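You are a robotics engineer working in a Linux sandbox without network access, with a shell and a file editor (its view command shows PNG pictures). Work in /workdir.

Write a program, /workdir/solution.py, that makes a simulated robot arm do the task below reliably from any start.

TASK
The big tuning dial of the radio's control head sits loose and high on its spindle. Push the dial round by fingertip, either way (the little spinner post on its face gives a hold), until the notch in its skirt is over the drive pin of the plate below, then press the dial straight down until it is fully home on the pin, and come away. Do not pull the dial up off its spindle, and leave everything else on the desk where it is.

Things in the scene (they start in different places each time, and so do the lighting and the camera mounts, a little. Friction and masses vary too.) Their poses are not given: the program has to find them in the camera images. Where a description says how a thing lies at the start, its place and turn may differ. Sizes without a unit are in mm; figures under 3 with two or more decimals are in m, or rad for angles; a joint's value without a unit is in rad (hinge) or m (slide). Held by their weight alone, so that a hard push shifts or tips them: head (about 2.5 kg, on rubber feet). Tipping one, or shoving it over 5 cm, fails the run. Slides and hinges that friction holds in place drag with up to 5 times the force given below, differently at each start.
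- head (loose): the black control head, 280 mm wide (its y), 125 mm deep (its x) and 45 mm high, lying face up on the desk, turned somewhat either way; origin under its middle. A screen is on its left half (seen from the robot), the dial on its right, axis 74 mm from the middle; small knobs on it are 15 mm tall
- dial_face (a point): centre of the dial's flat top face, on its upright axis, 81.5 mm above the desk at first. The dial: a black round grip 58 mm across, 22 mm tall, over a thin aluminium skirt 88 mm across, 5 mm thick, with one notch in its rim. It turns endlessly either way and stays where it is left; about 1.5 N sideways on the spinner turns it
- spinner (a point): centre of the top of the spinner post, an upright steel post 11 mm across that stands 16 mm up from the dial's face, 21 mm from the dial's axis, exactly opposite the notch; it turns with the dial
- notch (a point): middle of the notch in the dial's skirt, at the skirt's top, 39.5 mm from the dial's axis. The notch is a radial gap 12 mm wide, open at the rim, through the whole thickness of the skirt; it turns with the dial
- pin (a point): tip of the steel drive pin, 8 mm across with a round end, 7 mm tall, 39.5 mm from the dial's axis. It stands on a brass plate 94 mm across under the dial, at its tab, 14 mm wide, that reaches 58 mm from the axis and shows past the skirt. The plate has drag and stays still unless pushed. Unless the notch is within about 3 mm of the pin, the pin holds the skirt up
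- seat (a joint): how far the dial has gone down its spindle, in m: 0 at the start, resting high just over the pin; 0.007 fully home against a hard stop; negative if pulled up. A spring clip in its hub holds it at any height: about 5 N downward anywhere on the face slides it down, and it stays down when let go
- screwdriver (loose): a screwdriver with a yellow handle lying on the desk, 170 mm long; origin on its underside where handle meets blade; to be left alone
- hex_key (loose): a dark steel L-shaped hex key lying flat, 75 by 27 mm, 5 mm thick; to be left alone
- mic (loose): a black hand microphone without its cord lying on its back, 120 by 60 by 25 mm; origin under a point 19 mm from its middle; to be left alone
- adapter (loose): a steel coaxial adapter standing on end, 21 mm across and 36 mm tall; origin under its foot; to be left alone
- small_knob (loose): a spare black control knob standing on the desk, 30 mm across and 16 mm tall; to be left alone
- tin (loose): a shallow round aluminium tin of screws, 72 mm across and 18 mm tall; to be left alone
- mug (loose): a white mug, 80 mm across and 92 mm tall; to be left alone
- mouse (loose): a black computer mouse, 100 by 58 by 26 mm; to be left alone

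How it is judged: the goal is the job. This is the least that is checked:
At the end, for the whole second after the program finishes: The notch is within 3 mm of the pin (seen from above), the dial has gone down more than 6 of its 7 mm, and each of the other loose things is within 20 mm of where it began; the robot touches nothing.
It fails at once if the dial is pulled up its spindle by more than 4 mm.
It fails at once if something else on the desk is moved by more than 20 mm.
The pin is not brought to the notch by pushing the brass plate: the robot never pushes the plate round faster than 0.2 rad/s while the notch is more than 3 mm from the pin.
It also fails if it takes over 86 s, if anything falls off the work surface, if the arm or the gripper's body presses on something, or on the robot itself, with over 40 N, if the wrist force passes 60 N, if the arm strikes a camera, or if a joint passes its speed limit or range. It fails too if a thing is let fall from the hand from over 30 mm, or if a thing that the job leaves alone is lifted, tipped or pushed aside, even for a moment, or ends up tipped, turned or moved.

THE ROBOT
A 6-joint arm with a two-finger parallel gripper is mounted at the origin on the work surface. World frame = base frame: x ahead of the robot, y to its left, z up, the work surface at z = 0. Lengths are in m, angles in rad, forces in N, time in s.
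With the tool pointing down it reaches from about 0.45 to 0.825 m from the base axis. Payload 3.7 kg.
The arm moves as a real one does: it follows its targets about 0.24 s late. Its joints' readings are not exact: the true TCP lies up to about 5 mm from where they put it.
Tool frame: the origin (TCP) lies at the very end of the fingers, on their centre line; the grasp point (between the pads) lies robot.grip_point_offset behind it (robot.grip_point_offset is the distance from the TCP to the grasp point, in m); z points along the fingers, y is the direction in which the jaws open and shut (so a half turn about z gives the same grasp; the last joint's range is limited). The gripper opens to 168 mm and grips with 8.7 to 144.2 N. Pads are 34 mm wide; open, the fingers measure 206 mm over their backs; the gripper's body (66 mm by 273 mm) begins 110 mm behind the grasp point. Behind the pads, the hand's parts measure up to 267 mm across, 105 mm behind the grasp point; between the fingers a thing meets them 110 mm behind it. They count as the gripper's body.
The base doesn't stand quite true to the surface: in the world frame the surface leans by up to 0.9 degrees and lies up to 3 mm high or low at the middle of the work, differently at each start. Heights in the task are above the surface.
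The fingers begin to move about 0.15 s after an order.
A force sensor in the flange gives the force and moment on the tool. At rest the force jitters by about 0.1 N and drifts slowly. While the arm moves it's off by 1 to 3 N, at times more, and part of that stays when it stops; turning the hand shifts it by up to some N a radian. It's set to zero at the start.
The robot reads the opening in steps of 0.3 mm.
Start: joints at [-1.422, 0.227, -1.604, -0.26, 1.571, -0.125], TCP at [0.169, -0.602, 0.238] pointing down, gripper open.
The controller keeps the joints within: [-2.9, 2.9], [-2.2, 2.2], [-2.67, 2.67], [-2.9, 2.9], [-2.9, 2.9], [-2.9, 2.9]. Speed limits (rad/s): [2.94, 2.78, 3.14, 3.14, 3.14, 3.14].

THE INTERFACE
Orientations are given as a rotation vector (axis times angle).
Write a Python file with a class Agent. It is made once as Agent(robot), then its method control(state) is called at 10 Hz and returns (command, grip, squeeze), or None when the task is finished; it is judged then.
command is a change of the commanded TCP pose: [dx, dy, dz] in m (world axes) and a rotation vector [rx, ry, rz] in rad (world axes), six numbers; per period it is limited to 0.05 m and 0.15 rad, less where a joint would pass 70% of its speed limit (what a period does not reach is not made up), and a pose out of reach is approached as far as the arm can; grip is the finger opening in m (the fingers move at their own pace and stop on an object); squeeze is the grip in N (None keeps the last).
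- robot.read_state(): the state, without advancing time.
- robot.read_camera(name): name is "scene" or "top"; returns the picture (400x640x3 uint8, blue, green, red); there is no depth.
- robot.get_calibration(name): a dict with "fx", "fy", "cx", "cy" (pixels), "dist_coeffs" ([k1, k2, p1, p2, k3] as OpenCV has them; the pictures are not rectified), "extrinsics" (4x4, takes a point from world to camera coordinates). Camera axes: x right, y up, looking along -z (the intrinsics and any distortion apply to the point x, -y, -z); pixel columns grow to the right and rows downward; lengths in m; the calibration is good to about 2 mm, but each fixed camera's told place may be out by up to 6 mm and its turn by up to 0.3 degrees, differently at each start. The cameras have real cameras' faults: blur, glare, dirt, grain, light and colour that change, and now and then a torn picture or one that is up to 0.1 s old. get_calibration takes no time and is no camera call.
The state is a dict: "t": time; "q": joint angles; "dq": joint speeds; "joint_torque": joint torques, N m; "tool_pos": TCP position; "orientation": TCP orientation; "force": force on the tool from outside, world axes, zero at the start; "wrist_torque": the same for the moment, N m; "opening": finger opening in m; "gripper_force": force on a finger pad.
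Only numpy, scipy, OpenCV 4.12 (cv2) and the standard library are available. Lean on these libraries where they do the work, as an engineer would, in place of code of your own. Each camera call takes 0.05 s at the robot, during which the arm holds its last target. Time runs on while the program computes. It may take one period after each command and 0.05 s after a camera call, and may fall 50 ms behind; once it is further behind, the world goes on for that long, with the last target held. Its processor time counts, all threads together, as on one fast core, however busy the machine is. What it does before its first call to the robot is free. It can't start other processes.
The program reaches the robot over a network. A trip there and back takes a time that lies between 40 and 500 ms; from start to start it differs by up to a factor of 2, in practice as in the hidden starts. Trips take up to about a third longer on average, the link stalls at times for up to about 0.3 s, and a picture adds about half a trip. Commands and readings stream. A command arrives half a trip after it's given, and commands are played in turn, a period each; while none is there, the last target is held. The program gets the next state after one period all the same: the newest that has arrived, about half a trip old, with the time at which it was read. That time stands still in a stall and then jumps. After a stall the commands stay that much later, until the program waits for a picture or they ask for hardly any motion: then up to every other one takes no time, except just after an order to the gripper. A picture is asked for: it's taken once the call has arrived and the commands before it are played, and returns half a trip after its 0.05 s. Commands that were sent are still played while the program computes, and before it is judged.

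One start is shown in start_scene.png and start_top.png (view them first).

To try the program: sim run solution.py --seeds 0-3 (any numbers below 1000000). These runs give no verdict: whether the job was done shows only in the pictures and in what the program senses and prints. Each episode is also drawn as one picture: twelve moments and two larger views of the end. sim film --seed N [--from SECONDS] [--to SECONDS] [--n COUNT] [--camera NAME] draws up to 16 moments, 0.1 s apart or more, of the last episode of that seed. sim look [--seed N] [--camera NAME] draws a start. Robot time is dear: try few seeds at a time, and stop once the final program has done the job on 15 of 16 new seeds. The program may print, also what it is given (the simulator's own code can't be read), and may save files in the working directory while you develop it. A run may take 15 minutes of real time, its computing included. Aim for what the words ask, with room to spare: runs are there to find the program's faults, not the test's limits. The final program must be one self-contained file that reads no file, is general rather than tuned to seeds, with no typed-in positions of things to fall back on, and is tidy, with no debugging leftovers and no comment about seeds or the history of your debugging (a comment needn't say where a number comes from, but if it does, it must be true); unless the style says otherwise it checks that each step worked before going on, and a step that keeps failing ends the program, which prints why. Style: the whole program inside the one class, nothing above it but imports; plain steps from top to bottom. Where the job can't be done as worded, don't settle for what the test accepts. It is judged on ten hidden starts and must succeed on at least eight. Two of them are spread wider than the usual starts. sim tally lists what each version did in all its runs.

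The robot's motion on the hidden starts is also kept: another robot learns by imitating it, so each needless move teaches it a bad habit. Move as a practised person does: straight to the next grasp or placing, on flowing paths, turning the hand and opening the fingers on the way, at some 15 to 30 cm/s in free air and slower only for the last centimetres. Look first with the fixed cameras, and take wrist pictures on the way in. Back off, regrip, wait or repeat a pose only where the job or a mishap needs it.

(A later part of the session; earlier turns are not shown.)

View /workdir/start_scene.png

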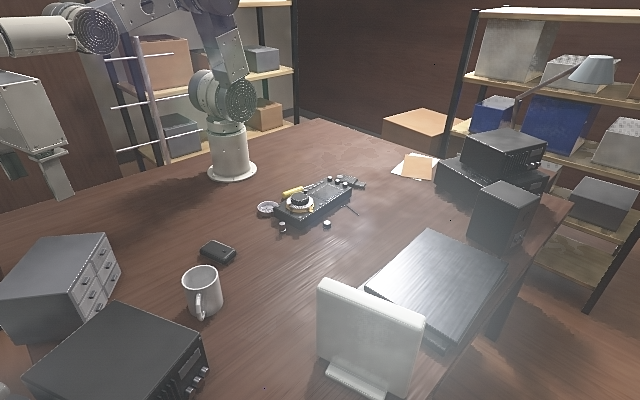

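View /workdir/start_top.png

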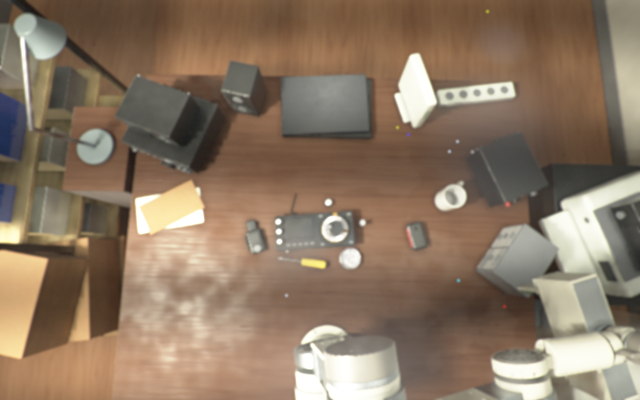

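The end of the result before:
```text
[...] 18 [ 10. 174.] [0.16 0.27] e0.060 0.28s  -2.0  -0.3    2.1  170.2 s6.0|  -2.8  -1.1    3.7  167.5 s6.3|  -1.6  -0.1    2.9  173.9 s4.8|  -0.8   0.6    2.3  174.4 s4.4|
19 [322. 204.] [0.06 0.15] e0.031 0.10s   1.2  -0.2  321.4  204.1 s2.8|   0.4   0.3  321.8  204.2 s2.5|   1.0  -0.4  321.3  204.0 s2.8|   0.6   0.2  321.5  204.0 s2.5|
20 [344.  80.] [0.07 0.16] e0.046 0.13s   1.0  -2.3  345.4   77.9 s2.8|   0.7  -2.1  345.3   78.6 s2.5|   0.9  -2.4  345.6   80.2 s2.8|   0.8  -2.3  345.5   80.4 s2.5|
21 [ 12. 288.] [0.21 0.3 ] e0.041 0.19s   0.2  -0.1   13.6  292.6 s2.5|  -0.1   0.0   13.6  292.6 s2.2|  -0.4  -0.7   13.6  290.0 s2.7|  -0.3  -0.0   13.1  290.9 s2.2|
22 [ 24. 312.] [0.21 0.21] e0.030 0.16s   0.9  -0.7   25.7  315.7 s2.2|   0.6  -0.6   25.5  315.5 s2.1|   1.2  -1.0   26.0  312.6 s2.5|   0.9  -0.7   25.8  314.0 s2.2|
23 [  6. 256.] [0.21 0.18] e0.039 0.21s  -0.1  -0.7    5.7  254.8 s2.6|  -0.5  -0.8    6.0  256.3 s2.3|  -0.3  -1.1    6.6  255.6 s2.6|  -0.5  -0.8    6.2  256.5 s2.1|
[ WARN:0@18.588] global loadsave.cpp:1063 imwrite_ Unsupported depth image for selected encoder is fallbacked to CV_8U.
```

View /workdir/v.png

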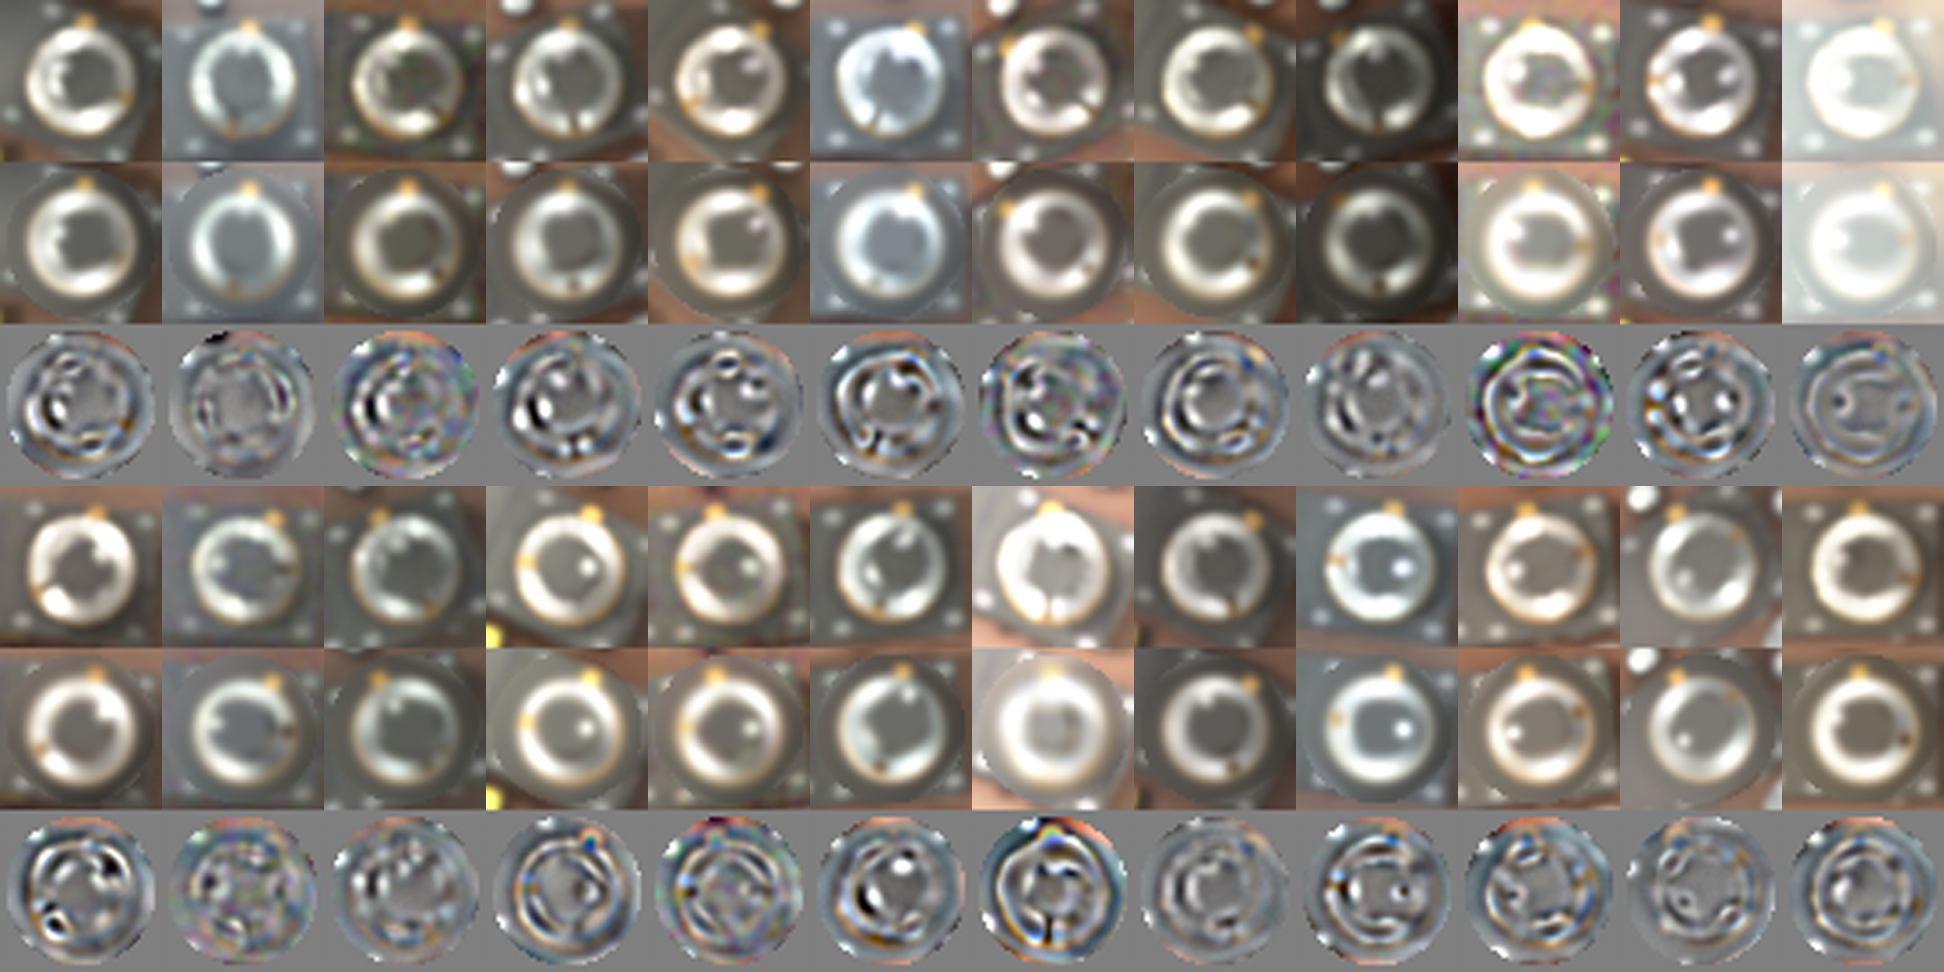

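```bash
cd /workdir; cat > base.py <<'E'
import cv2
import numpy as np
from scipy.ndimage import gaussian_filter1d
from scipy.optimize import least_squares
from scipy.spatial.transform import Rotation
import pickle
E
sed -n '/^def proj/,/^def find/p' lib.py | head -n -1 >> base.py
sed -n '/^RES=/,/^if __name__/p' fit.py | head -n -1 >> base.py
cat >> base.py <<'E'
def find(im,cal):
    o=ortho(im,cal,(.6,0),.06,.3,.002)
    g=o.astype(np.float32).mean(2)
    r=np.hypot(*np.mgrid[-30:31,-30:31])*2
    T=cv2.GaussianBlur(((r>29)&(r<44)).astype(np.float32),(0,0),1.5)
    m=cv2.matchTemplate(g,T,cv2.TM_CCOEFF_NORMED);_,v,_,l=cv2.minMaxLoc(m)
    return np.array([.9-(l[1]+30)*.002,.3-(l[0]+30)*.002]),v
class Base:
    def __init__(s,r):
        s.r=r;s.log=[];s.tag='';s.g=s.run();s.pics=[]
    def control(s,st):
        s.st=st
        c=next(s.g,None)
        s.log.append(dict(st,cmd=s.p.copy(),grip=s.grip,tag=s.tag))
        if c is None: pickle.dump((s.log,s.pics,s.info),open('/workdir/data/%s_%d.pkl'%(s.name,s.c[0]*1000),'wb'))
        return c
    def step(s,p=None):
        p=s.p if p is None else np.array(p,float);d=p-s.p;s.p=p
        yield [*d[:3],0,0,d[3]],s.grip,8.7
    def wait(s,n):
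        for _ in range(n): yield from s.step()
    def move(s,p,T):
        a=s.p.copy();n=int(T*10)
        for i in range(1,n+1):
            u=i/n;yield from s.step(a+(np.array(p)-a)*(3*u*u-2*u**3))
    def start(s):
        st=s.st;R=Rotation.from_rotvec(st['orientation']).as_matrix()
        s.p=np.array([*st['tool_pos'],np.arctan2(R[1,0],R[0,0])]);s.grip=.168
        cal=s.r.get_calibration('top');im=np.mean([s.r.read_camera('top') for _ in range(2)],0)
        c,_=find(im.astype(np.uint8),cal);p,p0,*_=fit(im,cal,c,2.2,wl=.5)
        s.c=c+p[:2]*1e-3;s.tab=(p[2]+np.pi)%(2*np.pi)-np.pi;s.notch=p0[3];s.info=dict(c=s.c,tab=s.tab,notch=s.notch);print(s.info)
E
cp base.py e1.py; cat >> e1.py <<'E'
class Agent(Base):
    name='e1'
    def run(s):
        s.start();c=s.c;t=np.array([-np.sin(s.tab),np.cos(s.tab)])
        s.grip=.09
        yield from s.move([.47,-.3,.24,-.6],1.5)
        yield from s.move([*c,.12,s.tab],1.5)
        s.tag='down'
        yield from s.move([*c,.072,s.tab],1.2)
        yield from s.wait(10)
        s.pics.append(s.r.read_camera('scene'))
        for k,sh in enumerate((0,.006,-.006)):
            s.tag='shift';s.grip=.09
            yield from s.wait(3)
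            yield from s.move([*(c+t*sh),.072,s.tab],.4)
            yield from s.wait(8)
            s.tag='close%d'%k;f0=s.st['force']
            while s.grip>.054 and np.linalg.norm(s.st['force']-f0)<2:
                s.grip-=.001;yield from s.step()
            yield from s.wait(8)
        s.tag='up';s.grip=.09
        yield from s.wait(4)
        yield from s.move([*c,.115,s.tab],.8)
        s.grip=.04
        sp=c-.021*np.array([np.cos(s.notch),np.sin(s.notch)]);y=(s.notch+np.pi/2)%np.pi-np.pi/2
        yield from s.move([*sp,.115,y],1.5)
        yield from s.move([*sp,.091,y],.8)
        yield from s.wait(6)
        s.tag='touch';f0=s.st['force']
        while s.p[2]>.07 and s.st['force'][2]-f0[2]<3: yield from s.step(s.p-[0,0,.0004,0])
        yield from s.wait(8)
        s.pics.append(s.r.read_camera('scene'))
        s.tag='up'
        yield from s.move(s.p+[0,0,.04,0],1)
E
sim run e1.py --seeds 20; cat > show.py <<'E'
import pickle,sys,numpy as np
L,P,I=pickle.load(open(sys.argv[1],'rb'));np.set_printoptions(precision=2,suppress=True,linewidth=200,floatmode='fixed')
for i,l in enumerate(L):
    if len(sys.argv)<3 or l['tag'] in sys.argv[2:]: print(i,l['tag'],'%.2f'%l['t'],l['cmd'][:3]*1e3,l['tool_pos']*1e3,'g%.1f o%.1f gf%.1f'%(l['grip']*1e3,l['opening']*1e3,l['gripper_force']),l['force'])
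E
python3 show.py data/e1*; ls pics
```

```text
seed 20: ran (32.27 s, 0.15 s of it while the program computed)
  peaks (forces smoothed over 0.04 s; joint_speed as a share of its limit): {'wrist_N': 18.16, 'joint_speed': 0.49}
  printed:
    {'c': array([0.44248416, 0.02002824]), 'tab': np.float64(-0.25721884463641054), 'notch': np.float64(1.3962634015954636)}
seed 20 drawn, picture: /workdir/pics/film_27_20.png
1 run
0  0.00 [ 172.78 -597.44  237.99] [ 168.95 -601.28  237.96] g90.0 o168.1 gf0.0 [0.00 0.00 0.00]
1  1.12 [ 183.58 -586.64  238.06] [ 168.95 -601.28  237.97] g90.0 o168.1 gf0.0 [ 0.11 -0.10 -0.03]
2  1.22 [ 200.26 -569.95  238.17] [ 168.95 -601.28  237.97] g90.0 o168.1 gf0.0 [-0.02 -0.16 -0.04]
3  1.32 [ 221.75 -548.43  238.32] [ 168.95 -601.28  237.97] g90.0 o168.1 gf0.0 [-0.25 -0.24  0.09]
4  1.42 [ 247.00 -523.17  238.49] [ 168.95 -601.28  238.00] g90.0 o168.1 gf0.0 [ 0.12 -0.24 -0.43]
5  1.52 [ 274.92 -495.23  238.68] [ 169.69 -600.44  238.17] g90.0 o164.8 gf0.0 [-1.24 -0.88  0.22]
6  1.62 [ 304.44 -465.68  238.88] [ 173.95 -595.95  237.79] g90.0 o151.1 gf0.0 [-1.66 -1.59  0.33]
7  1.73 [ 334.50 -435.60  239.08] [ 183.81 -586.42  237.92] g90.0 o134.4 gf0.0 [-2.16 -1.45 -0.10]
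8  1.82 [ 364.03 -406.05  239.28] [ 197.17 -573.62  238.32] g90.0 o120.1 gf0.0 [-1.97 -0.57 -0.16]
9  1.88 [ 391.95 -378.11  239.47] [ 207.90 -563.34  238.71] g90.0 o111.0 gf0.0 [-1.37  0.09  0.49]
10  2.01 [ 417.19 -352.85  239.64] [ 237.77 -534.56  239.63] g90.0 o92.7 gf0.0 [-1.90  0.33  1.17]
11  2.12 [ 438.69 -331.33  239.79] [ 268.60 -504.60  240.36] g90.0 o90.3 gf0.0 [-1.52 -1.20 -0.01]
12  2.14 [ 455.37 -314.64  239.90] [ 273.25 -500.06  240.46] g90.0 o90.3 gf0.0 [-0.69 -0.74  0.83]
13  2.31 [ 466.16 -303.84  239.97] [ 321.62 -452.50  241.25] g90.0 o90.0 gf0.0 [-0.90 -1.81  0.26]
14  2.42 [ 470.00 -300.00  240.00] [ 355.42 -418.79  241.61] g90.0 o90.0 gf0.0 [-0.38  1.50  0.27]
15  2.52 [ 469.65 -295.92  238.47] [ 377.37 -395.78  241.60] g90.0 o90.0 gf0.0 [ 0.28  2.40 -0.25]
16  2.62 [ 468.66 -284.45  234.17] [ 389.75 -382.44  241.48] g90.0 o90.0 gf0.0 [-3.44 -1.44  0.36]
17  2.71 [ 467.14 -266.72  227.52] [ 404.14 -367.33  241.28] g90.0 o90.0 gf0.0 [-2.57 -1.05  0.39]
18  2.81 [ 465.17 -243.86  218.95] [ 423.31 -347.94  241.47] g90.0 o90.0 gf0.0 [-2.07 -0.36  0.91]
19  2.92 [ 462.87 -217.03  208.89] [ 444.17 -326.71  241.56] g90.0 o90.0 gf0.0 [-0.34  0.43  0.74]
20  3.02 [ 460.31 -187.35  197.76] [ 456.28 -313.84  241.30] g90.0 o90.0 gf0.0 [-0.90 -0.15 -0.21]
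21  3.12 [ 457.62 -155.96  185.99] [ 464.03 -305.10  240.71] g90.0 o90.0 gf0.0 [-1.26 -0.46  1.37]
22  3.17 [ 454.87 -124.01  174.01] [ 466.12 -301.66  240.02] g90.0 o90.0 gf0.0 [-2.43 -1.38  0.15]
23  3.27 [452.17 -92.62 162.24] [ 467.70 -295.08  237.55] g90.0 o90.0 gf0.0 [-1.52 -3.01  1.06]
24  3.42 [449.62 -62.94 151.11] [ 466.80 -275.14  229.89] g90.0 o90.0 gf0.0 [-2.98 -3.19  0.85]
25  3.52 [447.31 -36.11 141.05] [ 465.82 -255.63  223.21] g90.0 o90.0 gf0.0 [-2.19 -3.37  0.43]
26  3.62 [445.35 -13.25 132.48] [ 464.48 -233.90  215.45] g90.0 o90.0 gf0.0 [-2.27 -2.49  0.84]
27  3.73 [443.82   4.48 125.83] [ 462.51 -204.48  204.76] g90.0 o90.0 gf0.0 [-1.72 -2.70  0.64]
28  3.82 [442.83  15.95 121.53] [ 460.61 -177.37  194.83] g90.0 o90.0 gf0.0 [-2.29 -3.77  1.01]
29  3.92 [442.48  20.03 120.00] [ 458.18 -143.93  182.50] g90.0 o90.0 gf0.0 [-1.32 -2.19  1.29]
30 down 4.01 [442.48  20.03 119.06] [ 456.17 -118.04  172.88] g90.0 o90.0 gf0.0 [-2.07 -1.04  0.65]
31 down 4.12 [442.48  20.03 116.44] [453.47 -85.33 160.63] g90.0 o90.0 gf0.0 [-3.11 -2.14 -0.16]
32 down 4.22 [442.48  20.03 112.50] [450.71 -55.01 149.26] g90.0 o90.0 gf0.0 [-2.14 -1.45 -0.58]
33 down 4.28 [442.48  20.03 107.56] [449.55 -42.24 144.69] g90.0 o90.0 gf0.0 [-2.82 -2.44 -0.52]
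34 down 4.42 [442.48  20.03 101.94] [446.39 -11.73 133.33] g90.0 o90.0 gf0.0 [-1.90 -1.41 -0.57]
35 down 4.52 [442.48  20.03  96.00] [444.42   3.47 127.31] g90.0 o90.0 gf0.0 [-2.38 -1.08  0.03]
36 down 4.62 [442.48  20.03  90.06] [443.41  12.33 123.66] g90.0 o90.0 gf0.0 [-2.26 -1.34 -0.27]
37 down 4.72 [442.48  20.03  84.44] [443.25  16.07 121.49] g90.0 o90.0 gf0.0 [-3.10 -2.10  0.33]
38 down 4.82 [442.48  20.03  79.50] [443.29  17.41 119.15] g90.0 o90.0 gf0.0 [-1.93 -2.38  0.94]
39 down 4.90 [442.48  20.03  75.56] [443.20  18.00 116.35] g90.0 o90.0 gf0.0 [-3.08 -2.64  0.63]
40 down 5.03 [442.48  20.03  72.94] [442.94  18.65 110.70] g90.0 o90.0 gf0.0 [-3.36 -2.64  0.66]
41 down 5.12 [442.48  20.03  72.00] [442.76  19.04 105.35] g90.0 o90.0 gf0.0 [-2.84 -2.33  0.72]
42 down 5.21 [442.48  20.03  72.00] [442.66  19.27 100.59] g90.0 o90.0 gf0.0 [-3.15 -2.85  1.16]
43 down 5.33 [442.48  20.03  72.00] [442.56  19.45  93.80] g90.0 o90.0 gf0.0 [-2.73 -2.78  0.58]
44 down 5.42 [442.48  20.03  72.00] [442.50  19.54  88.17] g90.0 o90.0 gf0.0 [-3.41 -2.09 -0.04]
45 down 5.51 [442.48  20.03  72.00] [442.43  19.53  83.84] g90.0 o90.0 gf0.0 [-2.96 -3.00  0.28]
46 down 5.62 [442.48  20.03  72.00] [442.36  19.57  78.72] g90.0 o90.0 gf0.0 [-2.93 -2.31  0.62]
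47 down 5.71 [442.48  20.03  72.00] [442.30  19.59  75.98] g90.0 o90.0 gf0.0 [-3.57 -2.20 -0.20]
48 down 5.80 [442.48  20.03  72.00] [442.32  19.59  74.12] g90.0 o90.0 gf0.0 [-3.50 -2.55 -0.19]
49 down 5.92 [442.48  20.03  72.00] [442.58  19.57  73.28] g90.0 o90.0 gf0.0 [-3.14 -3.23  0.10]
50 down 6.02 [442.48  20.03  72.00] [442.77  19.55  73.19] g90.0 o90.0 gf0.0 [-3.37 -3.02  0.02]
51 down 6.12 [442.48  20.03  72.00] [442.80  19.55  73.05] g90.0 o90.0 gf0.0 [-2.90 -2.73 -0.22]
52 shift 6.22 [442.48  20.03  72.00] [442.73  19.56  72.87] g90.0 o90.0 gf0.0 [-2.87 -2.64  0.44]
53 shift 6.85 [442.48  20.03  72.00] [442.56  19.58  72.55] g90.0 o90.0 gf0.0 [-2.99 -2.82  0.47]
54 shift 6.95 [442.48  20.03  72.00] [442.55  19.58  72.54] g90.0 o90.0 gf0.0 [-3.26 -2.61  0.38]
55 shift 7.02 [442.48  20.03  72.00] [442.55  19.58  72.54] g90.0 o90.0 gf0.0 [-3.05 -2.37  0.36]
56 shift 7.15 [442.48  20.03  72.00] [442.55  19.58  72.53] g90.0 o90.0 gf0.0 [-2.90 -2.68  0.42]
57 shift 7.21 [442.48  20.03  72.00] [442.55  19.58  72.54] g90.0 o90.0 gf0.0 [-3.27 -2.70  0.76]
58 shift 7.33 [442.48  20.03  72.00] [442.55  19.58  72.53] g90.0 o90.0 gf0.0 [-3.03 -2.54  0.63]
59 shift 7.42 [442.48  20.03  72.00] [442.55  19.58  72.53] g90.0 o90.0 gf0.0 [-3.06 -2.56  0.62]
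60 shift 7.53 [442.48  20.03  72.00] [442.55  19.58  72.54] g90.0 o90.0 gf0.0 [-3.03 -3.00  0.66]
61 shift 7.63 [442.48  20.03  72.00] [442.55  19.58  72.53] g90.0 o90.0 gf0.0 [-3.04 -2.62  0.33]
62 shift 7.70 [442.48  20.03  72.00] [442.55  19.58  72.53] g90.0 o90.0 gf0.0 [-2.92 -2.56  0.40]
63 shift 7.85 [442.48  20.03  72.00] [442.54  19.58  72.53] g90.0 o90.0 gf0.0 [-3.11 -2.65  0.51]
64 shift 7.94 [442.48  20.03  72.00] [442.55  19.58  72.53] g90.0 o90.0 gf0.0 [-3.18 -2.89  0.51]
65 shift 8.05 [442.48  20.03  72.00] [442.54  19.58  72.53] g90.0 o90.0 gf0.0 [-3.06 -2.69  0.48]
66 shift 8.14 [442.48  20.03  72.00] [442.55  19.58  72.53] g90.0 o90.0 gf0.0 [-3.12 -2.71  0.84]
67 close0 8.24 [442.48  20.03  72.00] [442.55  19.58  72.54] g89.0 o90.0 gf0.0 [-2.79 -2.62  0.39]
68 close0 8.33 [442.48  20.03  72.00] [442.55  19.58  72.53] g88.0 o90.0 gf0.0 [-2.99 -2.71  0.61]
69 close0 8.43 [442.48  20.03  72.00] [442.54  19.58  72.53] g87.0 o90.0 gf0.0 [-3.20 -2.53  0.43]
70 close0 8.52 [442.48  20.03  72.00] [442.55  19.58  72.53] g86.0 o90.0 gf0.0 [-3.12 -2.77  0.49]
71 close0 8.65 [442.48  20.03  72.00] [442.55  19.58  72.53] g85.0 o90.0 gf0.0 [-3.14 -2.82  0.52]
72 close0 8.75 [442.48  20.03  72.00] [442.55  19.58  72.53] g84.0 o89.4 gf0.0 [-3.08 -2.73  0.43]
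73 close0 8.84 [442.48  20.03  72.00] [442.55  19.58  72.53] g83.0 o88.8 gf0.0 [-3.04 -2.73  0.56]
74 close0 8.93 [442.48  20.03  72.00] [442.55  19.58  72.53] g82.0 o87.9 gf0.0 [-3.06 -2.70  0.43]
75 close0 9.03 [442.48  20.03  72.00] [442.55  19.58  72.54] g81.0 o86.9 gf0.0 [-3.28 -2.82  0.32]
76 close0 9.12 [442.48  20.03  72.00] [442.55  19.58  72.53] g80.0 o86.0 gf0.0 [-2.76 -2.71  0.70]
77 close0 9.24 [442.48  20.03  72.00] [442.55  19.58  72.53] g79.0 o84.8 gf0.0 [-2.81 -2.65  0.38]
78 close0 9.35 [442.48  20.03  72.00] [442.55  19.58  72.53] g78.0 o83.6 gf0.0 [-2.93 -2.64  0.87]
79 close0 9.43 [442.48  20.03  72.00] [442.54  19.58  72.53] g77.0 o82.7 gf0.0 [-3.10 -2.55  0.64]
80 close0 9.54 [442.48  20.03  72.00] [442.54  19.59  72.53] g76.0 o81.8 gf0.0 [-3.01 -2.88  0.40]
81 close0 9.62 [442.48  20.03  72.00] [442.55  19.58  72.54] g75.0 o81.2 gf0.0 [-2.97 -2.85  0.34]
82 close0 9.74 [442.48  20.03  72.00] [442.54  19.58  72.53] g74.0 o80.0 gf0.0 [-2.98 -2.58  0.51]
83 close0 9.82 [442.48  20.03  72.00] [442.55  19.58  72.53] g73.0 o79.0 gf0.0 [-2.93 -2.49  0.43]
84 close0 9.93 [442.48  20.03  72.00] [442.54  19.58  72.53] g72.0 o78.1 gf0.0 [-3.09 -2.88  0.45]
85 close0 10.03 [442.48  20.03  72.00] [442.55  19.58  72.53] g71.0 o76.9 gf0.0 [-2.83 -2.49  0.46]
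86 close0 10.15 [442.48  20.03  72.00] [442.55  19.58  72.53] g70.0 o75.7 gf0.0 [-3.25 -2.57  0.58]
87 close0 10.20 [442.48  20.03  72.00] [442.55  19.58  72.54] g69.0 o75.1 gf0.0 [-2.94 -2.63  0.33]
88 close0 10.35 [442.48  20.03  72.00] [442.54  19.58  72.53] g68.0 o73.6 gf0.0 [-3.02 -2.71  0.42]
89 close0 10.45 [442.48  20.03  72.00] [442.55  19.58  72.53] g67.0 o72.7 gf0.0 [-3.10 -2.58  0.55]
90 close0 10.55 [442.48  20.03  72.00] [442.55  19.58  72.53] g66.0 o71.7 gf0.0 [-3.07 -2.70  0.60]
91 close0 10.65 [442.48  20.03  72.00] [442.56  19.58  72.54] g65.0 o70.5 gf0.0 [-3.15 -2.74  0.59]
92 close0 10.75 [442.48  20.03  72.00] [442.54  19.58  72.53] g64.0 o69.6 gf0.0 [-3.08 -2.49  0.44]
93 close0 10.84 [442.48  20.03  72.00] [442.55  19.58  72.53] g63.0 o68.7 gf0.0 [-3.21 -2.77  0.66]
94 close0 10.95 [442.48  20.03  72.00] [442.55  19.58  72.54] g62.0 o67.8 gf0.0 [-3.07 -2.73  0.63]
95 close0 11.03 [442.48  20.03  72.00] [442.55  19.58  72.53] g61.0 o67.2 gf0.0 [-2.90 -2.77  0.66]
96 close0 11.13 [442.48  20.03  72.00] [442.55  19.58  72.54] g60.0 o66.3 gf0.1 [-2.94 -2.21  0.45]
97 close0 11.23 [442.48  20.03  72.00] [442.63  19.92  72.57] g60.0 o65.1 gf1.5 [-2.45  0.46  0.56]
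98 close0 11.34 [442.48  20.03  72.00] [442.70  20.37  72.59] g60.0 o64.1 gf2.9 [-1.22  2.29  0.80]
99 close0 11.44 [442.48  20.03  72.00] [442.76  20.78  72.60] g60.0 o62.9 gf3.7 [-0.60  3.37  0.13]
100 close0 11.55 [442.48  20.03  72.00] [442.84  21.27  72.62] g60.0 o62.0 gf4.5 [0.24 5.54 0.10]
101 close0 11.64 [442.48  20.03  72.00] [442.87  21.64  72.62] g60.0 o61.1 gf5.2 [ 0.03  6.91 -0.17]
102 close0 11.75 [442.48  20.03  72.00] [442.91  22.05  72.62] g60.0 o60.2 gf5.2 [ 0.69  7.74 -0.45]
103 close0 11.85 [442.48  20.03  72.00] [442.92  22.09  72.63] g60.0 o60.2 gf5.3 [ 0.49  7.59 -0.77]
104 close0 11.94 [442.48  20.03  72.00] [442.92  22.10  72.63] g60.0 o60.2 gf5.3 [ 0.50  7.55 -0.88]
105 shift 12.05 [442.48  20.03  72.00] [442.92  22.09  72.63] g90.0 o60.2 gf5.3 [ 0.53  7.36 -0.66]
106 shift 12.14 [442.48  20.03  72.00] [442.92  22.10  72.63] g90.0 o60.2 gf5.3 [ 0.62  7.57 -0.84]
107 shift 12.21 [442.48  20.03  72.00] [442.92  22.10  72.63] g90.0 o60.2 gf5.3 [ 0.65  7.45 -0.54]
108 shift 12.33 [442.72  20.93  72.00] [442.92  22.09  72.63] g90.0 o60.2 gf5.3 [ 0.54  7.73 -0.56]
109 shift 12.43 [443.25  22.93  72.00] [442.91  22.10  72.63] g90.0 o60.2 gf5.3 [ 0.79  7.51 -0.55]
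110 shift 12.54 [443.77  24.92  72.00] [442.91  22.06  72.62] g90.0 o60.5 gf4.2 [ 0.05  5.82 -1.22]
111 shift 12.64 [444.01  25.83  72.00] [442.60  20.06  72.58] g90.0 o70.8 gf0.0 [-3.16 -2.76  0.10]
112 shift 12.74 [444.01  25.83  72.00] [442.60  20.05  72.58] g90.0 o85.4 gf0.0 [-3.12 -2.76  0.28]
113 shift 12.85 [444.01  25.83  72.00] [442.59  20.05  72.55] g90.0 o89.4 gf0.0 [-3.35 -2.55 -0.11]
114 shift 12.95 [444.01  25.83  72.00] [442.44  20.39  72.30] g90.0 o90.0 gf0.0 [-2.99 -2.54  0.43]
115 shift 13.01 [444.01  25.83  72.00] [442.29  21.06  72.03] g90.0 o90.0 gf0.0 [-3.51 -2.50  0.03]
116 shift 13.14 [444.01  25.83  72.00] [443.00  23.22  72.12] g90.0 o90.0 gf0.0 [-3.83 -2.48  0.23]
117 shift 13.25 [444.01  25.83  72.00] [443.62  24.58  72.33] g90.0 o90.0 gf0.0 [-3.18 -2.49  0.56]
118 shift 13.35 [444.01  25.83  72.00] [443.90  25.10  72.45] g90.0 o90.0 gf0.0 [-3.58 -2.25  0.03]
119 shift 13.43 [444.01  25.83  72.00] [444.05  25.23  72.54] g90.0 o90.0 gf0.0 [-3.29 -2.69  0.36]
120 close1 13.53 [444.01  25.83  72.00] [444.13  25.27  72.60] g89.0 o90.0 gf0.0 [-3.34 -2.38  0.37]
121 close1 13.65 [444.01  25.83  72.00] [444.11  25.30  72.58] g88.0 o90.0 gf0.0 [-3.34 -2.28  0.35]
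122 close1 13.73 [444.01  25.83  72.00] [444.10  25.33  72.57] g87.0 o90.0 gf0.0 [-3.35 -2.52  0.36]
123 close1 13.82 [444.01  25.83  72.00] [444.10  25.36  72.56] g86.0 o90.0 gf0.0 [-3.50 -2.18  0.29]
124 close1 13.94 [444.01  25.83  72.00] [444.09  25.38  72.54] g85.0 o90.0 gf0.0 [-3.51 -2.27  0.21]
125 close1 14.03 [444.01  25.83  72.00] [444.08  25.38  72.54] g84.0 o90.0 gf0.0 [-3.45 -2.12  0.27]
126 close1 14.15 [444.01  25.83  72.00] [444.08  25.36  72.54] g83.0 o88.8 gf0.0 [-3.56 -2.13  0.03]
127 close1 14.24 [444.01  25.83  72.00] [444.08  25.36  72.54] g82.0 o87.9 gf0.0 [-3.56 -2.34  0.09]
128 close1 14.34 [444.01  25.83  72.00] [444.08  25.36  72.54] g81.0 o86.9 gf0.0 [-3.28 -2.22  0.20]
129 close1 14.43 [444.01  25.83  72.00] [444.07  25.36  72.53] g80.0 o86.0 gf0.0 [-3.57 -2.19  0.15]
130 close1 14.53 [444.01  25.83  72.00] [444.07  25.37  72.53] g79.0 o85.1 gf0.0 [-3.22 -2.08 -0.09]
131 close1 14.65 [444.01  25.83  72.00] [444.08  25.36  72.54] g78.0 o83.9 gf0.0 [-3.25 -2.14  0.19]
132 close1 14.71 [444.01  25.83  72.00] [444.08  25.37  72.54] g77.0 o83.3 gf0.0 [-3.32 -2.15  0.07]
133 close1 14.84 [444.01  25.83  72.00] [444.07  25.36  72.53] g76.0 o82.1 gf0.0 [-3.27 -2.13  0.13]
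134 close1 14.93 [444.01  25.83  72.00] [444.08  25.37  72.54] g75.0 o81.2 gf0.0 [-3.54 -2.02  0.18]
135 close1 15.05 [444.01  25.83  72.00] [444.07  25.37  72.53] g74.0 o80.0 gf0.0 [-3.50 -1.97  0.03]
136 close1 15.14 [444.01  25.83  72.00] [444.07  25.37  72.53] g73.0 o79.0 gf0.0 [-3.28 -2.26  0.05]
137 close1 15.22 [444.01  25.83  72.00] [444.07  25.37  72.53] g72.0 o78.1 gf0.0 [-3.41 -2.21  0.35]
138 close1 15.31 [444.01  25.83  72.00] [444.07  25.37  72.53] g71.0 o77.2 gf0.0 [-3.19 -2.14  0.00]
139 close1 15.43 [444.01  25.83  72.00] [444.07  25.36  72.54] g70.0 o76.0 gf0.0 [-3.13 -2.36  0.08]
140 close1 15.55 [444.01  25.83  72.00] [444.07  25.37  72.53] g69.0 o74.8 gf0.0 [-3.56 -2.28  0.10]
141 close1 15.62 [444.01  25.83  72.00] [444.07  25.37  72.53] g68.0 o74.2 gf0.0 [-3.75 -2.33  0.00]
142 close1 15.74 [444.01  25.83  72.00] [444.08  25.37  72.54] g67.0 o73.0 gf0.0 [-3.46 -2.32  0.40]
143 close1 15.85 [444.01  25.83  72.00] [444.07  25.37  72.53] g66.0 o71.7 gf0.0 [-3.44 -2.39  0.16]
144 close1 15.95 [444.01  25.83  72.00] [444.07  25.37  72.53] g65.0 o70.8 gf0.0 [-3.42 -2.00  0.24]
145 close1 16.01 [444.01  25.83  72.00] [444.07  25.37  72.53] g64.0 o70.2 gf0.0 [-3.38 -2.35  0.24]
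146 close1 16.15 [444.01  25.83  72.00] [444.08  25.37  72.54] g63.0 o68.7 gf0.0 [-3.79 -2.32  0.39]
147 close1 16.24 [444.01  25.83  72.00] [444.07  25.37  72.53] g62.0 o68.1 gf0.0 [-3.46 -2.19  0.27]
148 close1 16.32 [444.01  25.83  72.00] [444.07  25.37  72.53] g61.0 o67.2 gf0.0 [-3.47 -2.01  0.15]
149 close1 16.43 [444.01  25.83  72.00] [444.07  25.37  72.53] g60.0 o66.3 gf0.0 [-3.27 -2.07  0.23]
150 close1 16.55 [444.01  25.83  72.00] [444.07  25.36  72.53] g59.0 o64.8 gf0.0 [-3.03 -2.44  0.03]
151 close1 16.65 [444.01  25.83  72.00] [444.07  25.37  72.53] g58.0 o63.8 gf0.0 [-3.17 -2.22  0.12]
152 close1 16.74 [444.01  25.83  72.00] [444.07  25.37  72.54] g57.0 o62.9 gf0.0 [-3.54 -2.15  0.22]
153 close1 16.83 [444.01  25.83  72.00] [444.07  25.37  72.53] g56.0 o62.0 gf0.0 [-3.62 -2.14  0.07]
154 close1 16.95 [444.01  25.83  72.00] [444.04  25.08  72.53] g56.0 o60.8 gf1.6 [-4.11 -5.44  0.91]
155 close1 17.04 [444.01  25.83  72.00] [443.96  24.72  72.51] g56.0 o59.9 gf2.3 [-4.86 -5.55  1.67]
156 close1 17.14 [444.01  25.83  72.00] [443.88  24.30  72.49] g56.0 o59.0 gf3.2 [-5.52 -7.68  1.69]
157 close1 17.24 [444.01  25.83  72.00] [443.84  23.87  72.49] g56.0 o58.1 gf4.1 [-5.89 -9.30  1.69]
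158 close1 17.35 [444.01  25.83  72.00] [443.81  23.73  72.49] g56.0 o57.8 gf8.7 [-5.62 -8.68  1.82]
159 close1 17.43 [444.01  25.83  72.00] [443.81  23.73  72.49] g56.0 o57.8 gf8.7 [-6.01 -8.69  1.85]
160 close1 17.54 [444.01  25.83  72.00] [443.82  23.73  72.49] g56.0 o57.8 gf8.7 [-5.89 -8.57  1.82]
161 close1 17.62 [444.01  25.83  72.00] [443.82  23.73  72.49] g56.0 o57.8 gf8.7 [-5.71 -8.62  1.81]
162 shift 17.74 [444.01  25.83  72.00] [443.82  23.73  72.50] g90.0 o57.8 gf8.7 [-6.00 -8.60  2.01]
163 shift 17.84 [444.01  25.83  72.00] [443.82  23.73  72.49] g90.0 o57.8 gf8.7 [-5.84 -8.68  1.50]
164 shift 17.93 [444.01  25.83  72.00] [443.82  23.73  72.50] g90.0 o57.8 gf8.7 [-5.86 -8.56  1.88]
165 shift 18.03 [443.53  24.02  72.00] [443.82  23.73  72.49] g90.0 o57.8 gf8.7 [-5.68 -8.31  1.83]
166 shift 18.12 [442.48  20.03  72.00] [443.82  23.73  72.49] g90.0 o57.8 gf8.7 [-5.85 -8.46  1.79]
167 shift 18.24 [441.43  16.04  72.00] [443.82  23.75  72.49] g90.0 o58.1 gf2.9 [-5.15 -7.86  1.22]
168 shift 18.34 [440.96  14.23  72.00] [443.97  25.02  72.49] g90.0 o68.4 gf0.0 [-2.82 -2.55 -0.13]
169 shift 18.43 [440.96  14.23  72.00] [443.98  25.02  72.50] g90.0 o82.4 gf0.0 [-3.17 -2.55  0.21]
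170 shift 18.54 [440.96  14.23  72.00] [443.98  25.02  72.50] g90.0 o89.1 gf0.0 [-3.11 -2.36  0.17]
171 shift 18.64 [440.96  14.23  72.00] [444.04  24.32  72.53] g90.0 o90.0 gf0.0 [-3.09 -1.78  0.28]
172 shift 18.74 [440.96  14.23  72.00] [443.32  21.65  72.42] g90.0 o90.0 gf0.0 [-3.30 -1.72  0.27]
173 shift 18.85 [440.96  14.23  72.00] [442.22  17.89  72.46] g90.0 o90.0 gf0.0 [-2.90 -2.33  0.16]
174 shift 18.95 [440.96  14.23  72.00] [441.62  15.36  72.61] g90.0 o90.0 gf0.0 [-2.21 -2.58 -0.35]
175 shift 19.04 [440.96  14.23  72.00] [441.30  14.39  72.60] g90.0 o90.0 gf0.0 [-2.44 -1.90  0.12]
176 shift 19.15 [440.96  14.23  72.00] [441.04  14.12  72.46] g90.0 o90.0 gf0.0 [-2.35 -1.98 -0.04]
177 close2 19.24 [440.96  14.23  72.00] [440.92  14.07  72.38] g89.0 o90.0 gf0.0 [-2.44 -1.82  0.04]
178 close2 19.34 [440.96  14.23  72.00] [440.96  14.00  72.43] g88.0 o90.0 gf0.0 [-2.43 -1.96  0.26]
179 close2 19.45 [440.96  14.23  72.00] [440.98  13.92  72.48] g87.0 o90.0 gf0.0 [-2.58 -1.70  0.24]
180 close2 19.55 [440.96  14.23  72.00] [441.00  13.87  72.50] g86.0 o90.0 gf0.0 [-2.56 -1.82  0.09]
181 close2 19.64 [440.96  14.23  72.00] [441.01  13.83  72.51] g85.0 o90.0 gf0.0 [-2.48 -1.87  0.19]
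182 close2 19.75 [440.96  14.23  72.00] [441.01  13.81  72.52] g84.0 o89.7 gf0.0 [-2.44 -1.75  0.18]
183 close2 19.84 [440.96  14.23  72.00] [441.01  13.80  72.52] g83.0 o89.1 gf0.0 [-2.47 -1.51  0.14]
184 close2 19.93 [440.96  14.23  72.00] [441.02  13.79  72.53] g82.0 o88.2 gf0.0 [-2.59 -1.57  0.03]
185 close2 20.03 [440.96  14.23  72.00] [441.02  13.79  72.53] g81.0 o87.2 gf0.0 [-2.46 -1.59  0.08]
186 close2 20.15 [440.96  14.23  72.00] [441.02  13.78  72.53] g80.0 o85.7 gf0.0 [-2.51 -1.67 -0.07]
187 close2 20.21 [440.96  14.23  72.00] [441.02  13.79  72.53] g79.0 o85.1 gf0.0 [-2.41 -1.57  0.12]
188 close2 20.32 [440.96  14.23  72.00] [441.02  13.79  72.53] g78.0 o84.2 gf0.0 [-2.52 -1.71  0.17]
189 close2 20.45 [440.96  14.23  72.00] [441.02  13.78  72.53] g77.0 o82.7 gf0.0 [-2.71 -1.62  0.18]
190 close2 20.55 [440.96  14.23  72.00] [441.01  13.79  72.53] g76.0 o81.8 gf0.0 [-2.61 -1.33  0.11]
191 close2 20.63 [440.96  14.23  72.00] [441.02  13.79  72.53] g75.0 o81.2 gf0.0 [-2.39 -1.83 -0.02]
192 close2 20.73 [440.96  14.23  72.00] [441.02  13.79  72.53] g74.0 o80.3 gf0.0 [-2.35 -1.75 -0.21]
193 close2 20.85 [440.96  14.23  72.00] [441.02  13.78  72.53] g73.0 o78.7 gf0.0 [-2.46 -1.58  0.04]
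194 close2 20.93 [440.96  14.23  72.00] [441.02  13.79  72.53] g72.0 o78.1 gf0.0 [-2.48 -1.55 -0.13]
195 close2 21.05 [440.96  14.23  72.00] [441.11  14.23  72.55] g72.0 o76.9 gf1.6 [-1.70  1.08  0.41]
196 close2 21.12 [440.96  14.23  72.00] [441.16  14.52  72.55] g72.0 o76.3 gf1.7 [-0.95  1.22 -0.69]
197 close2 21.24 [440.96  14.23  72.00] [441.25  14.97  72.58] g72.0 o75.1 gf3.2 [-0.52  3.37 -0.82]
198 close2 21.31 [440.96  14.23  72.00] [441.31  15.31  72.58] g72.0 o74.2 gf3.4 [-0.56  4.25 -1.06]
199 close2 21.44 [440.96  14.23  72.00] [441.38  15.80  72.58] g72.0 o73.0 gf5.0 [-0.18  6.94 -1.23]
200 close2 21.52 [440.96  14.23  72.00] [441.43  16.16  72.58] g72.0 o72.4 gf5.1 [-0.16  7.47 -1.75]
201 close2 21.65 [440.96  14.23  72.00] [441.43  16.23  72.58] g72.0 o72.0 gf5.2 [ 0.08  7.52 -2.14]
202 close2 21.73 [440.96  14.23  72.00] [441.44  16.24  72.59] g72.0 o72.0 gf5.2 [-0.02  7.80 -1.89]
203 up 21.85 [440.96  14.23  72.00] [441.43  16.24  72.58] g90.0 o72.0 gf5.2 [ 0.16  7.73 -1.83]
204 up 21.95 [440.96  14.23  72.00] [441.44  16.23  72.59] g90.0 o72.0 gf5.2 [-0.13  7.56 -1.87]
205 up 22.05 [440.96  14.23  72.00] [441.44  16.24  72.58] g90.0 o72.0 gf5.2 [-0.10  7.65 -1.67]
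206 up 22.14 [440.96  14.23  72.00] [441.44  16.24  72.59] g90.0 o72.0 gf5.2 [ 0.22  7.72 -1.85]
207 up 22.24 [441.02  14.47  73.85] [441.44  16.23  72.58] g90.0 o72.0 gf5.2 [ 0.15  7.65 -2.09]
208 up 22.32 [441.20  15.13  78.72] [441.44  16.24  72.58] g90.0 o72.0 gf5.2 [ 0.02  7.45 -1.91]
209 up 22.45 [441.44  16.06  85.61] [441.10  14.24  72.54] g90.0 o84.2 gf0.0 [-3.06 -3.18 -0.30]
210 up 22.54 [441.72  17.13  93.50] [441.11  14.24  72.54] g90.0 o89.1 gf0.0 [-3.08 -2.57  0.27]
211 up 22.65 [442.00  18.19 101.39] [441.10  14.24  72.54] g90.0 o90.0 gf0.0 [-3.14 -2.72  0.03]
212 up 22.72 [442.25  19.12 108.28] [441.17  14.23  72.67] g90.0 o90.0 gf0.0 [-3.31 -2.67 -0.38]
213 up 22.81 [442.42  19.78 113.15] [440.47  14.21  72.86] g90.0 o90.0 gf0.0 [-2.65 -2.86 -0.52]
214 up 22.95 [442.48  20.03 115.00] [440.13  14.28  76.76] g90.0 o90.0 gf0.0 [-2.53 -1.93 -0.51]
215 up 23.05 [442.44  19.76 115.00] [441.06  14.94  82.93] g40.0 o90.0 gf0.0 [-2.79 -2.37 -0.82]
216 up 23.12 [442.31  19.02 115.00] [441.64  15.60  87.82] g40.0 o90.0 gf0.0 [-2.51 -3.07 -0.91]
217 up 23.25 [442.10  17.88 115.00] [442.46  16.95  97.99] g40.0 o90.0 gf0.0 [-2.45 -2.96  0.37]
218 up 23.34 [441.84  16.40 115.00] [442.92  17.79 104.59] g40.0 o90.0 gf0.0 [-3.39 -2.79 -0.29]
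219 up 23.43 [441.54  14.67 115.00] [443.25  18.51 109.94] g40.0 o90.0 gf0.0 [-2.96 -2.61  0.18]
220 up 23.55 [441.20  12.75 115.00] [443.13  19.07 113.63] g40.0 o89.4 gf0.0 [-2.83 -2.72  0.56]
221 up 23.58 [440.84  10.72 115.00] [442.99  19.15 114.07] g40.0 o86.6 gf0.0 [-2.94 -2.83  0.23]
222 up 23.58 [440.48   8.66 115.00] [442.99  19.15 114.07] g40.0 o86.6 gf0.0 [-2.94 -2.83  0.23]
223 up 23.85 [440.12   6.63 115.00] [441.89  18.53 114.72] g40.0 o47.4 gf0.0 [-2.87 -3.55  0.43]
224 up 23.95 [439.78   4.71 115.00] [441.90  17.52 115.02] g40.0 o41.0 gf0.0 [-3.21 -3.81  0.05]
225 up 24.05 [439.48   2.97 115.00] [441.93  16.89 115.21] g40.0 o40.1 gf0.0 [-2.61 -3.22 -0.32]
226 up 24.12 [439.22   1.50 115.00] [441.95  16.42 115.31] g40.0 o40.1 gf0.0 [-2.76 -3.60 -0.50]
227 up 24.23 [439.01   0.35 115.00] [442.09  15.14 115.64] g40.0 o40.1 gf0.0 [-2.89 -3.60 -0.16]
228 up 24.33 [438.88  -0.39 115.00] [442.04  13.47 115.86] g40.0 o40.1 gf0.0 [-2.81 -3.90 -0.31]
229 up 24.43 [438.84  -0.65 115.00] [441.69  11.59 115.85] g40.0 o40.1 gf0.0 [-2.83 -4.55 -0.56]
230 up 24.52 [438.84  -0.65 113.97] [441.41   9.93 115.85] g40.0 o40.1 gf0.0 [-3.16 -4.69 -0.26]
231 up 24.62 [438.84  -0.65 111.25] [441.06   7.93 115.86] g40.0 o40.1 gf0.0 [-2.67 -5.52  0.15]
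232 up 24.73 [438.84  -0.65 107.41] [440.68   5.68 115.87] g40.0 o40.1 gf0.0 [-1.33 -6.71 -0.02]
233 up 24.84 [438.84  -0.65 103.00] [440.35   3.76 115.87] g40.0 o40.1 gf0.0 [-0.78 -6.39 -0.37]
234 up 24.94 [438.84  -0.65  98.59] [440.08   2.23 115.88] g40.0 o40.1 gf0.0 [-1.18 -6.78  0.48]
235 up 25.05 [438.84  -0.65  94.75] [439.86   0.92 115.88] g40.0 o40.1 gf0.0 [-1.04 -7.28  0.13]
236 up 25.10 [438.84  -0.65  92.03] [439.77   0.46 115.88] g40.0 o40.1 gf0.0 [-0.85 -7.27 -0.27]
237 up 25.25 [438.84  -0.65  91.00] [439.40  -0.30 115.57] g40.0 o40.1 gf0.0 [-0.29 -7.12  0.35]
238 up 25.34 [438.84  -0.65  91.00] [439.63  -0.58 115.04] g40.0 o40.1 gf0.0 [ 0.27 -7.44  0.42]
239 up 25.43 [438.84  -0.65  91.00] [439.57  -0.78 112.97] g40.0 o40.1 gf0.0 [-0.25 -8.22  0.49]
240 up 25.54 [438.84  -0.65  91.00] [439.20  -0.91 108.90] g40.0 o40.1 gf0.0 [ 0.34 -7.39  0.08]
241 up 25.62 [438.84  -0.65  91.00] [438.98  -0.96 105.66] g40.0 o40.1 gf0.0 [-0.12 -7.51  0.09]
242 up 25.73 [438.84  -0.65  91.00] [438.78  -1.00 100.98] g40.0 o40.1 gf0.0 [ 0.02 -7.79  0.44]
243 up 25.85 [438.84  -0.65  91.00] [438.63  -1.01  96.27] g40.0 o40.1 gf0.0 [-0.28 -8.09 -0.37]
244 touch 25.93 [438.84  -0.65  90.60] [438.57  -1.02  93.97] g40.0 o40.1 gf0.0 [ 0.10 -7.88  0.91]
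245 touch 26.05 [438.84  -0.65  90.20] [438.65  -1.08  92.34] g40.0 o40.1 gf0.0 [-0.14 -8.15 -0.09]
246 touch 26.10 [438.84  -0.65  89.80] [438.78  -1.10  92.14] g40.0 o40.1 gf0.0 [-0.50 -8.01 -0.08]
247 touch 26.23 [438.84  -0.65  89.40] [439.06  -1.15  92.06] g40.0 o40.1 gf0.0 [-0.61 -8.17  0.89]
248 touch 26.32 [438.84  -0.65  89.00] [439.09  -1.16  91.98] g40.0 o40.1 gf0.0 [-0.15 -8.05  0.74]
249 touch 26.45 [438.84  -0.65  88.60] [439.06  -1.15  91.73] g40.0 o40.1 gf0.0 [-0.13 -7.97  0.52]
250 touch 26.55 [438.84  -0.65  88.20] [439.00  -1.14  91.36] g40.0 o40.1 gf0.0 [-0.19 -7.65  0.53]
251 touch 26.65 [438.84  -0.65  87.80] [438.93  -1.13  90.92] g40.0 o40.1 gf0.0 [-0.30 -7.58  0.62]
252 touch 26.74 [438.84  -0.65  87.40] [438.91  -1.12  90.53] g40.0 o40.1 gf0.0 [ 0.15 -7.87  0.70]
253 touch 26.83 [438.84  -0.65  87.00] [438.89  -1.12  90.16] g40.0 o40.1 gf0.0 [ 0.02 -7.72  0.85]
254 touch 26.93 [438.84  -0.65  86.60] [438.90  -1.12  89.76] g40.0 o40.1 gf0.0 [-0.14 -7.68  0.74]
255 touch 27.05 [438.84  -0.65  86.20] [438.90  -1.12  89.30] g40.0 o40.1 gf0.0 [-0.21 -7.74  0.47]
256 touch 27.15 [438.84  -0.65  85.80] [438.90  -1.12  88.90] g40.0 o40.1 gf0.0 [-0.10 -7.78  0.38]
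257 touch 27.24 [438.84  -0.65  85.40] [438.90  -1.12  88.54] g40.0 o40.1 gf0.0 [-0.11 -7.76  0.51]
258 touch 27.35 [438.84  -0.65  85.00] [438.90  -1.13  88.11] g40.0 o40.1 gf0.0 [-0.40 -7.77  0.63]
259 touch 27.44 [438.84  -0.65  84.60] [438.90  -1.13  87.74] g40.0 o40.1 gf0.0 [-0.06 -7.65  0.60]
260 touch 27.55 [438.84  -0.65  84.20] [438.90  -1.12  87.31] g40.0 o40.1 gf0.0 [-0.22 -7.47  0.37]
261 touch 27.63 [438.84  -0.65  83.80] [438.90  -1.12  86.98] g40.0 o40.1 gf0.0 [ 0.13 -7.31  0.26]
262 touch 27.72 [438.84  -0.65  83.40] [438.90  -1.13  86.64] g40.0 o40.1 gf0.0 [ 0.27 -7.24  0.25]
263 touch 27.85 [438.84  -0.65  83.00] [438.90  -1.13  86.11] g40.0 o40.1 gf0.0 [-0.10 -6.49  0.15]
264 touch 27.93 [438.84  -0.65  82.60] [438.90  -1.12  85.77] g40.0 o40.1 gf0.0 [ 0.08 -7.38  0.28]
265 touch 28.05 [438.84  -0.65  82.20] [438.90  -1.12  85.31] g40.0 o40.1 gf0.2 [-0.01 -7.19  0.75]
266 touch 28.15 [438.84  -0.65  81.80] [439.04  -1.15  85.03] g40.0 o40.1 gf1.0 [-0.43 -7.50  2.60]
267 touch 28.24 [438.84  -0.65  81.80] [439.17  -1.17  84.79] g40.0 o40.1 gf2.1 [-0.93 -7.60  4.87]
268 touch 28.35 [438.84  -0.65  81.80] [439.34  -1.20  84.52] g40.0 o40.1 gf3.5 [-1.51 -7.42  7.88]
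269 touch 28.43 [438.84  -0.65  81.80] [439.48  -1.22  84.33] g40.0 o39.8 gf4.1 [-2.75 -6.42  9.16]
270 touch 28.53 [438.84  -0.65  81.80] [439.52  -1.22  83.98] g40.0 o39.8 gf4.9 [-3.95 -6.24 10.59]
271 touch 28.64 [438.84  -0.65  81.80] [439.59  -1.24  83.63] g40.0 o39.8 gf6.2 [-5.39 -5.93 12.83]
272 touch 28.75 [438.84  -0.65  81.80] [439.65  -1.25  83.36] g40.0 o39.8 gf7.3 [-6.94 -6.26 15.46]
273 touch 28.85 [438.84  -0.65  81.80] [439.69  -1.26  83.24] g40.0 o39.8 gf7.8 [-7.76 -5.99 16.08]
274 touch 28.93 [438.84  -0.65  81.80] [439.70  -1.26  83.21] g40.0 o39.8 gf7.9 [-8.08 -6.04 16.43]
275 up 29.01 [438.84  -0.65  82.92] [439.71  -1.26  83.20] g40.0 o39.8 gf8.0 [-8.24 -6.20 16.72]
276 up 29.69 [438.84  -0.65  85.96] [439.71  -1.27  83.18] g40.0 o39.8 gf8.0 [-8.72 -6.11 16.72]
277 up 29.78 [438.84  -0.65  90.44] [439.71  -1.27  83.17] g40.0 o39.8 gf8.0 [-8.58 -5.80 16.87]
278 up 29.87 [438.84  -0.65  95.88] [439.71  -1.27  83.18] g40.0 o39.8 gf8.0 [-8.14 -6.22 16.96]
279 up 29.97 [438.84  -0.65 101.80] [439.71  -1.27  83.18] g40.0 o39.8 gf8.0 [-8.49 -6.33 16.62]
280 up 30.09 [438.84  -0.65 107.72] [439.57  -1.24  83.16] g40.0 o39.8 gf8.0 [-6.00 -6.74 16.60]
281 up 30.13 [438.84  -0.65 113.16] [439.35  -1.20  83.28] g40.0 o39.8 gf6.9 [-2.28 -6.90 14.28]
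282 up 30.13 [438.84  -0.65 117.64] [439.35  -1.20  83.28] g40.0 o39.8 gf6.9 [-2.28 -6.90 14.28]
283 up 30.38 [438.84  -0.65 120.68] [437.57  -0.88  88.60] g40.0 o40.1 gf0.0 [ 0.14 -7.63  0.28]
284 up 30.48 [438.84  -0.65 121.80] [438.36  -1.02  94.08] g40.0 o40.1 gf0.0 [ 0.30 -7.77 -0.37]
285 up 30.59 [438.84  -0.65 121.80] [439.29  -1.20  99.81] g40.0 o40.1 gf0.0 [-0.02 -7.12  0.33]
film_27_20.png
look_1.png
look_2.png
```

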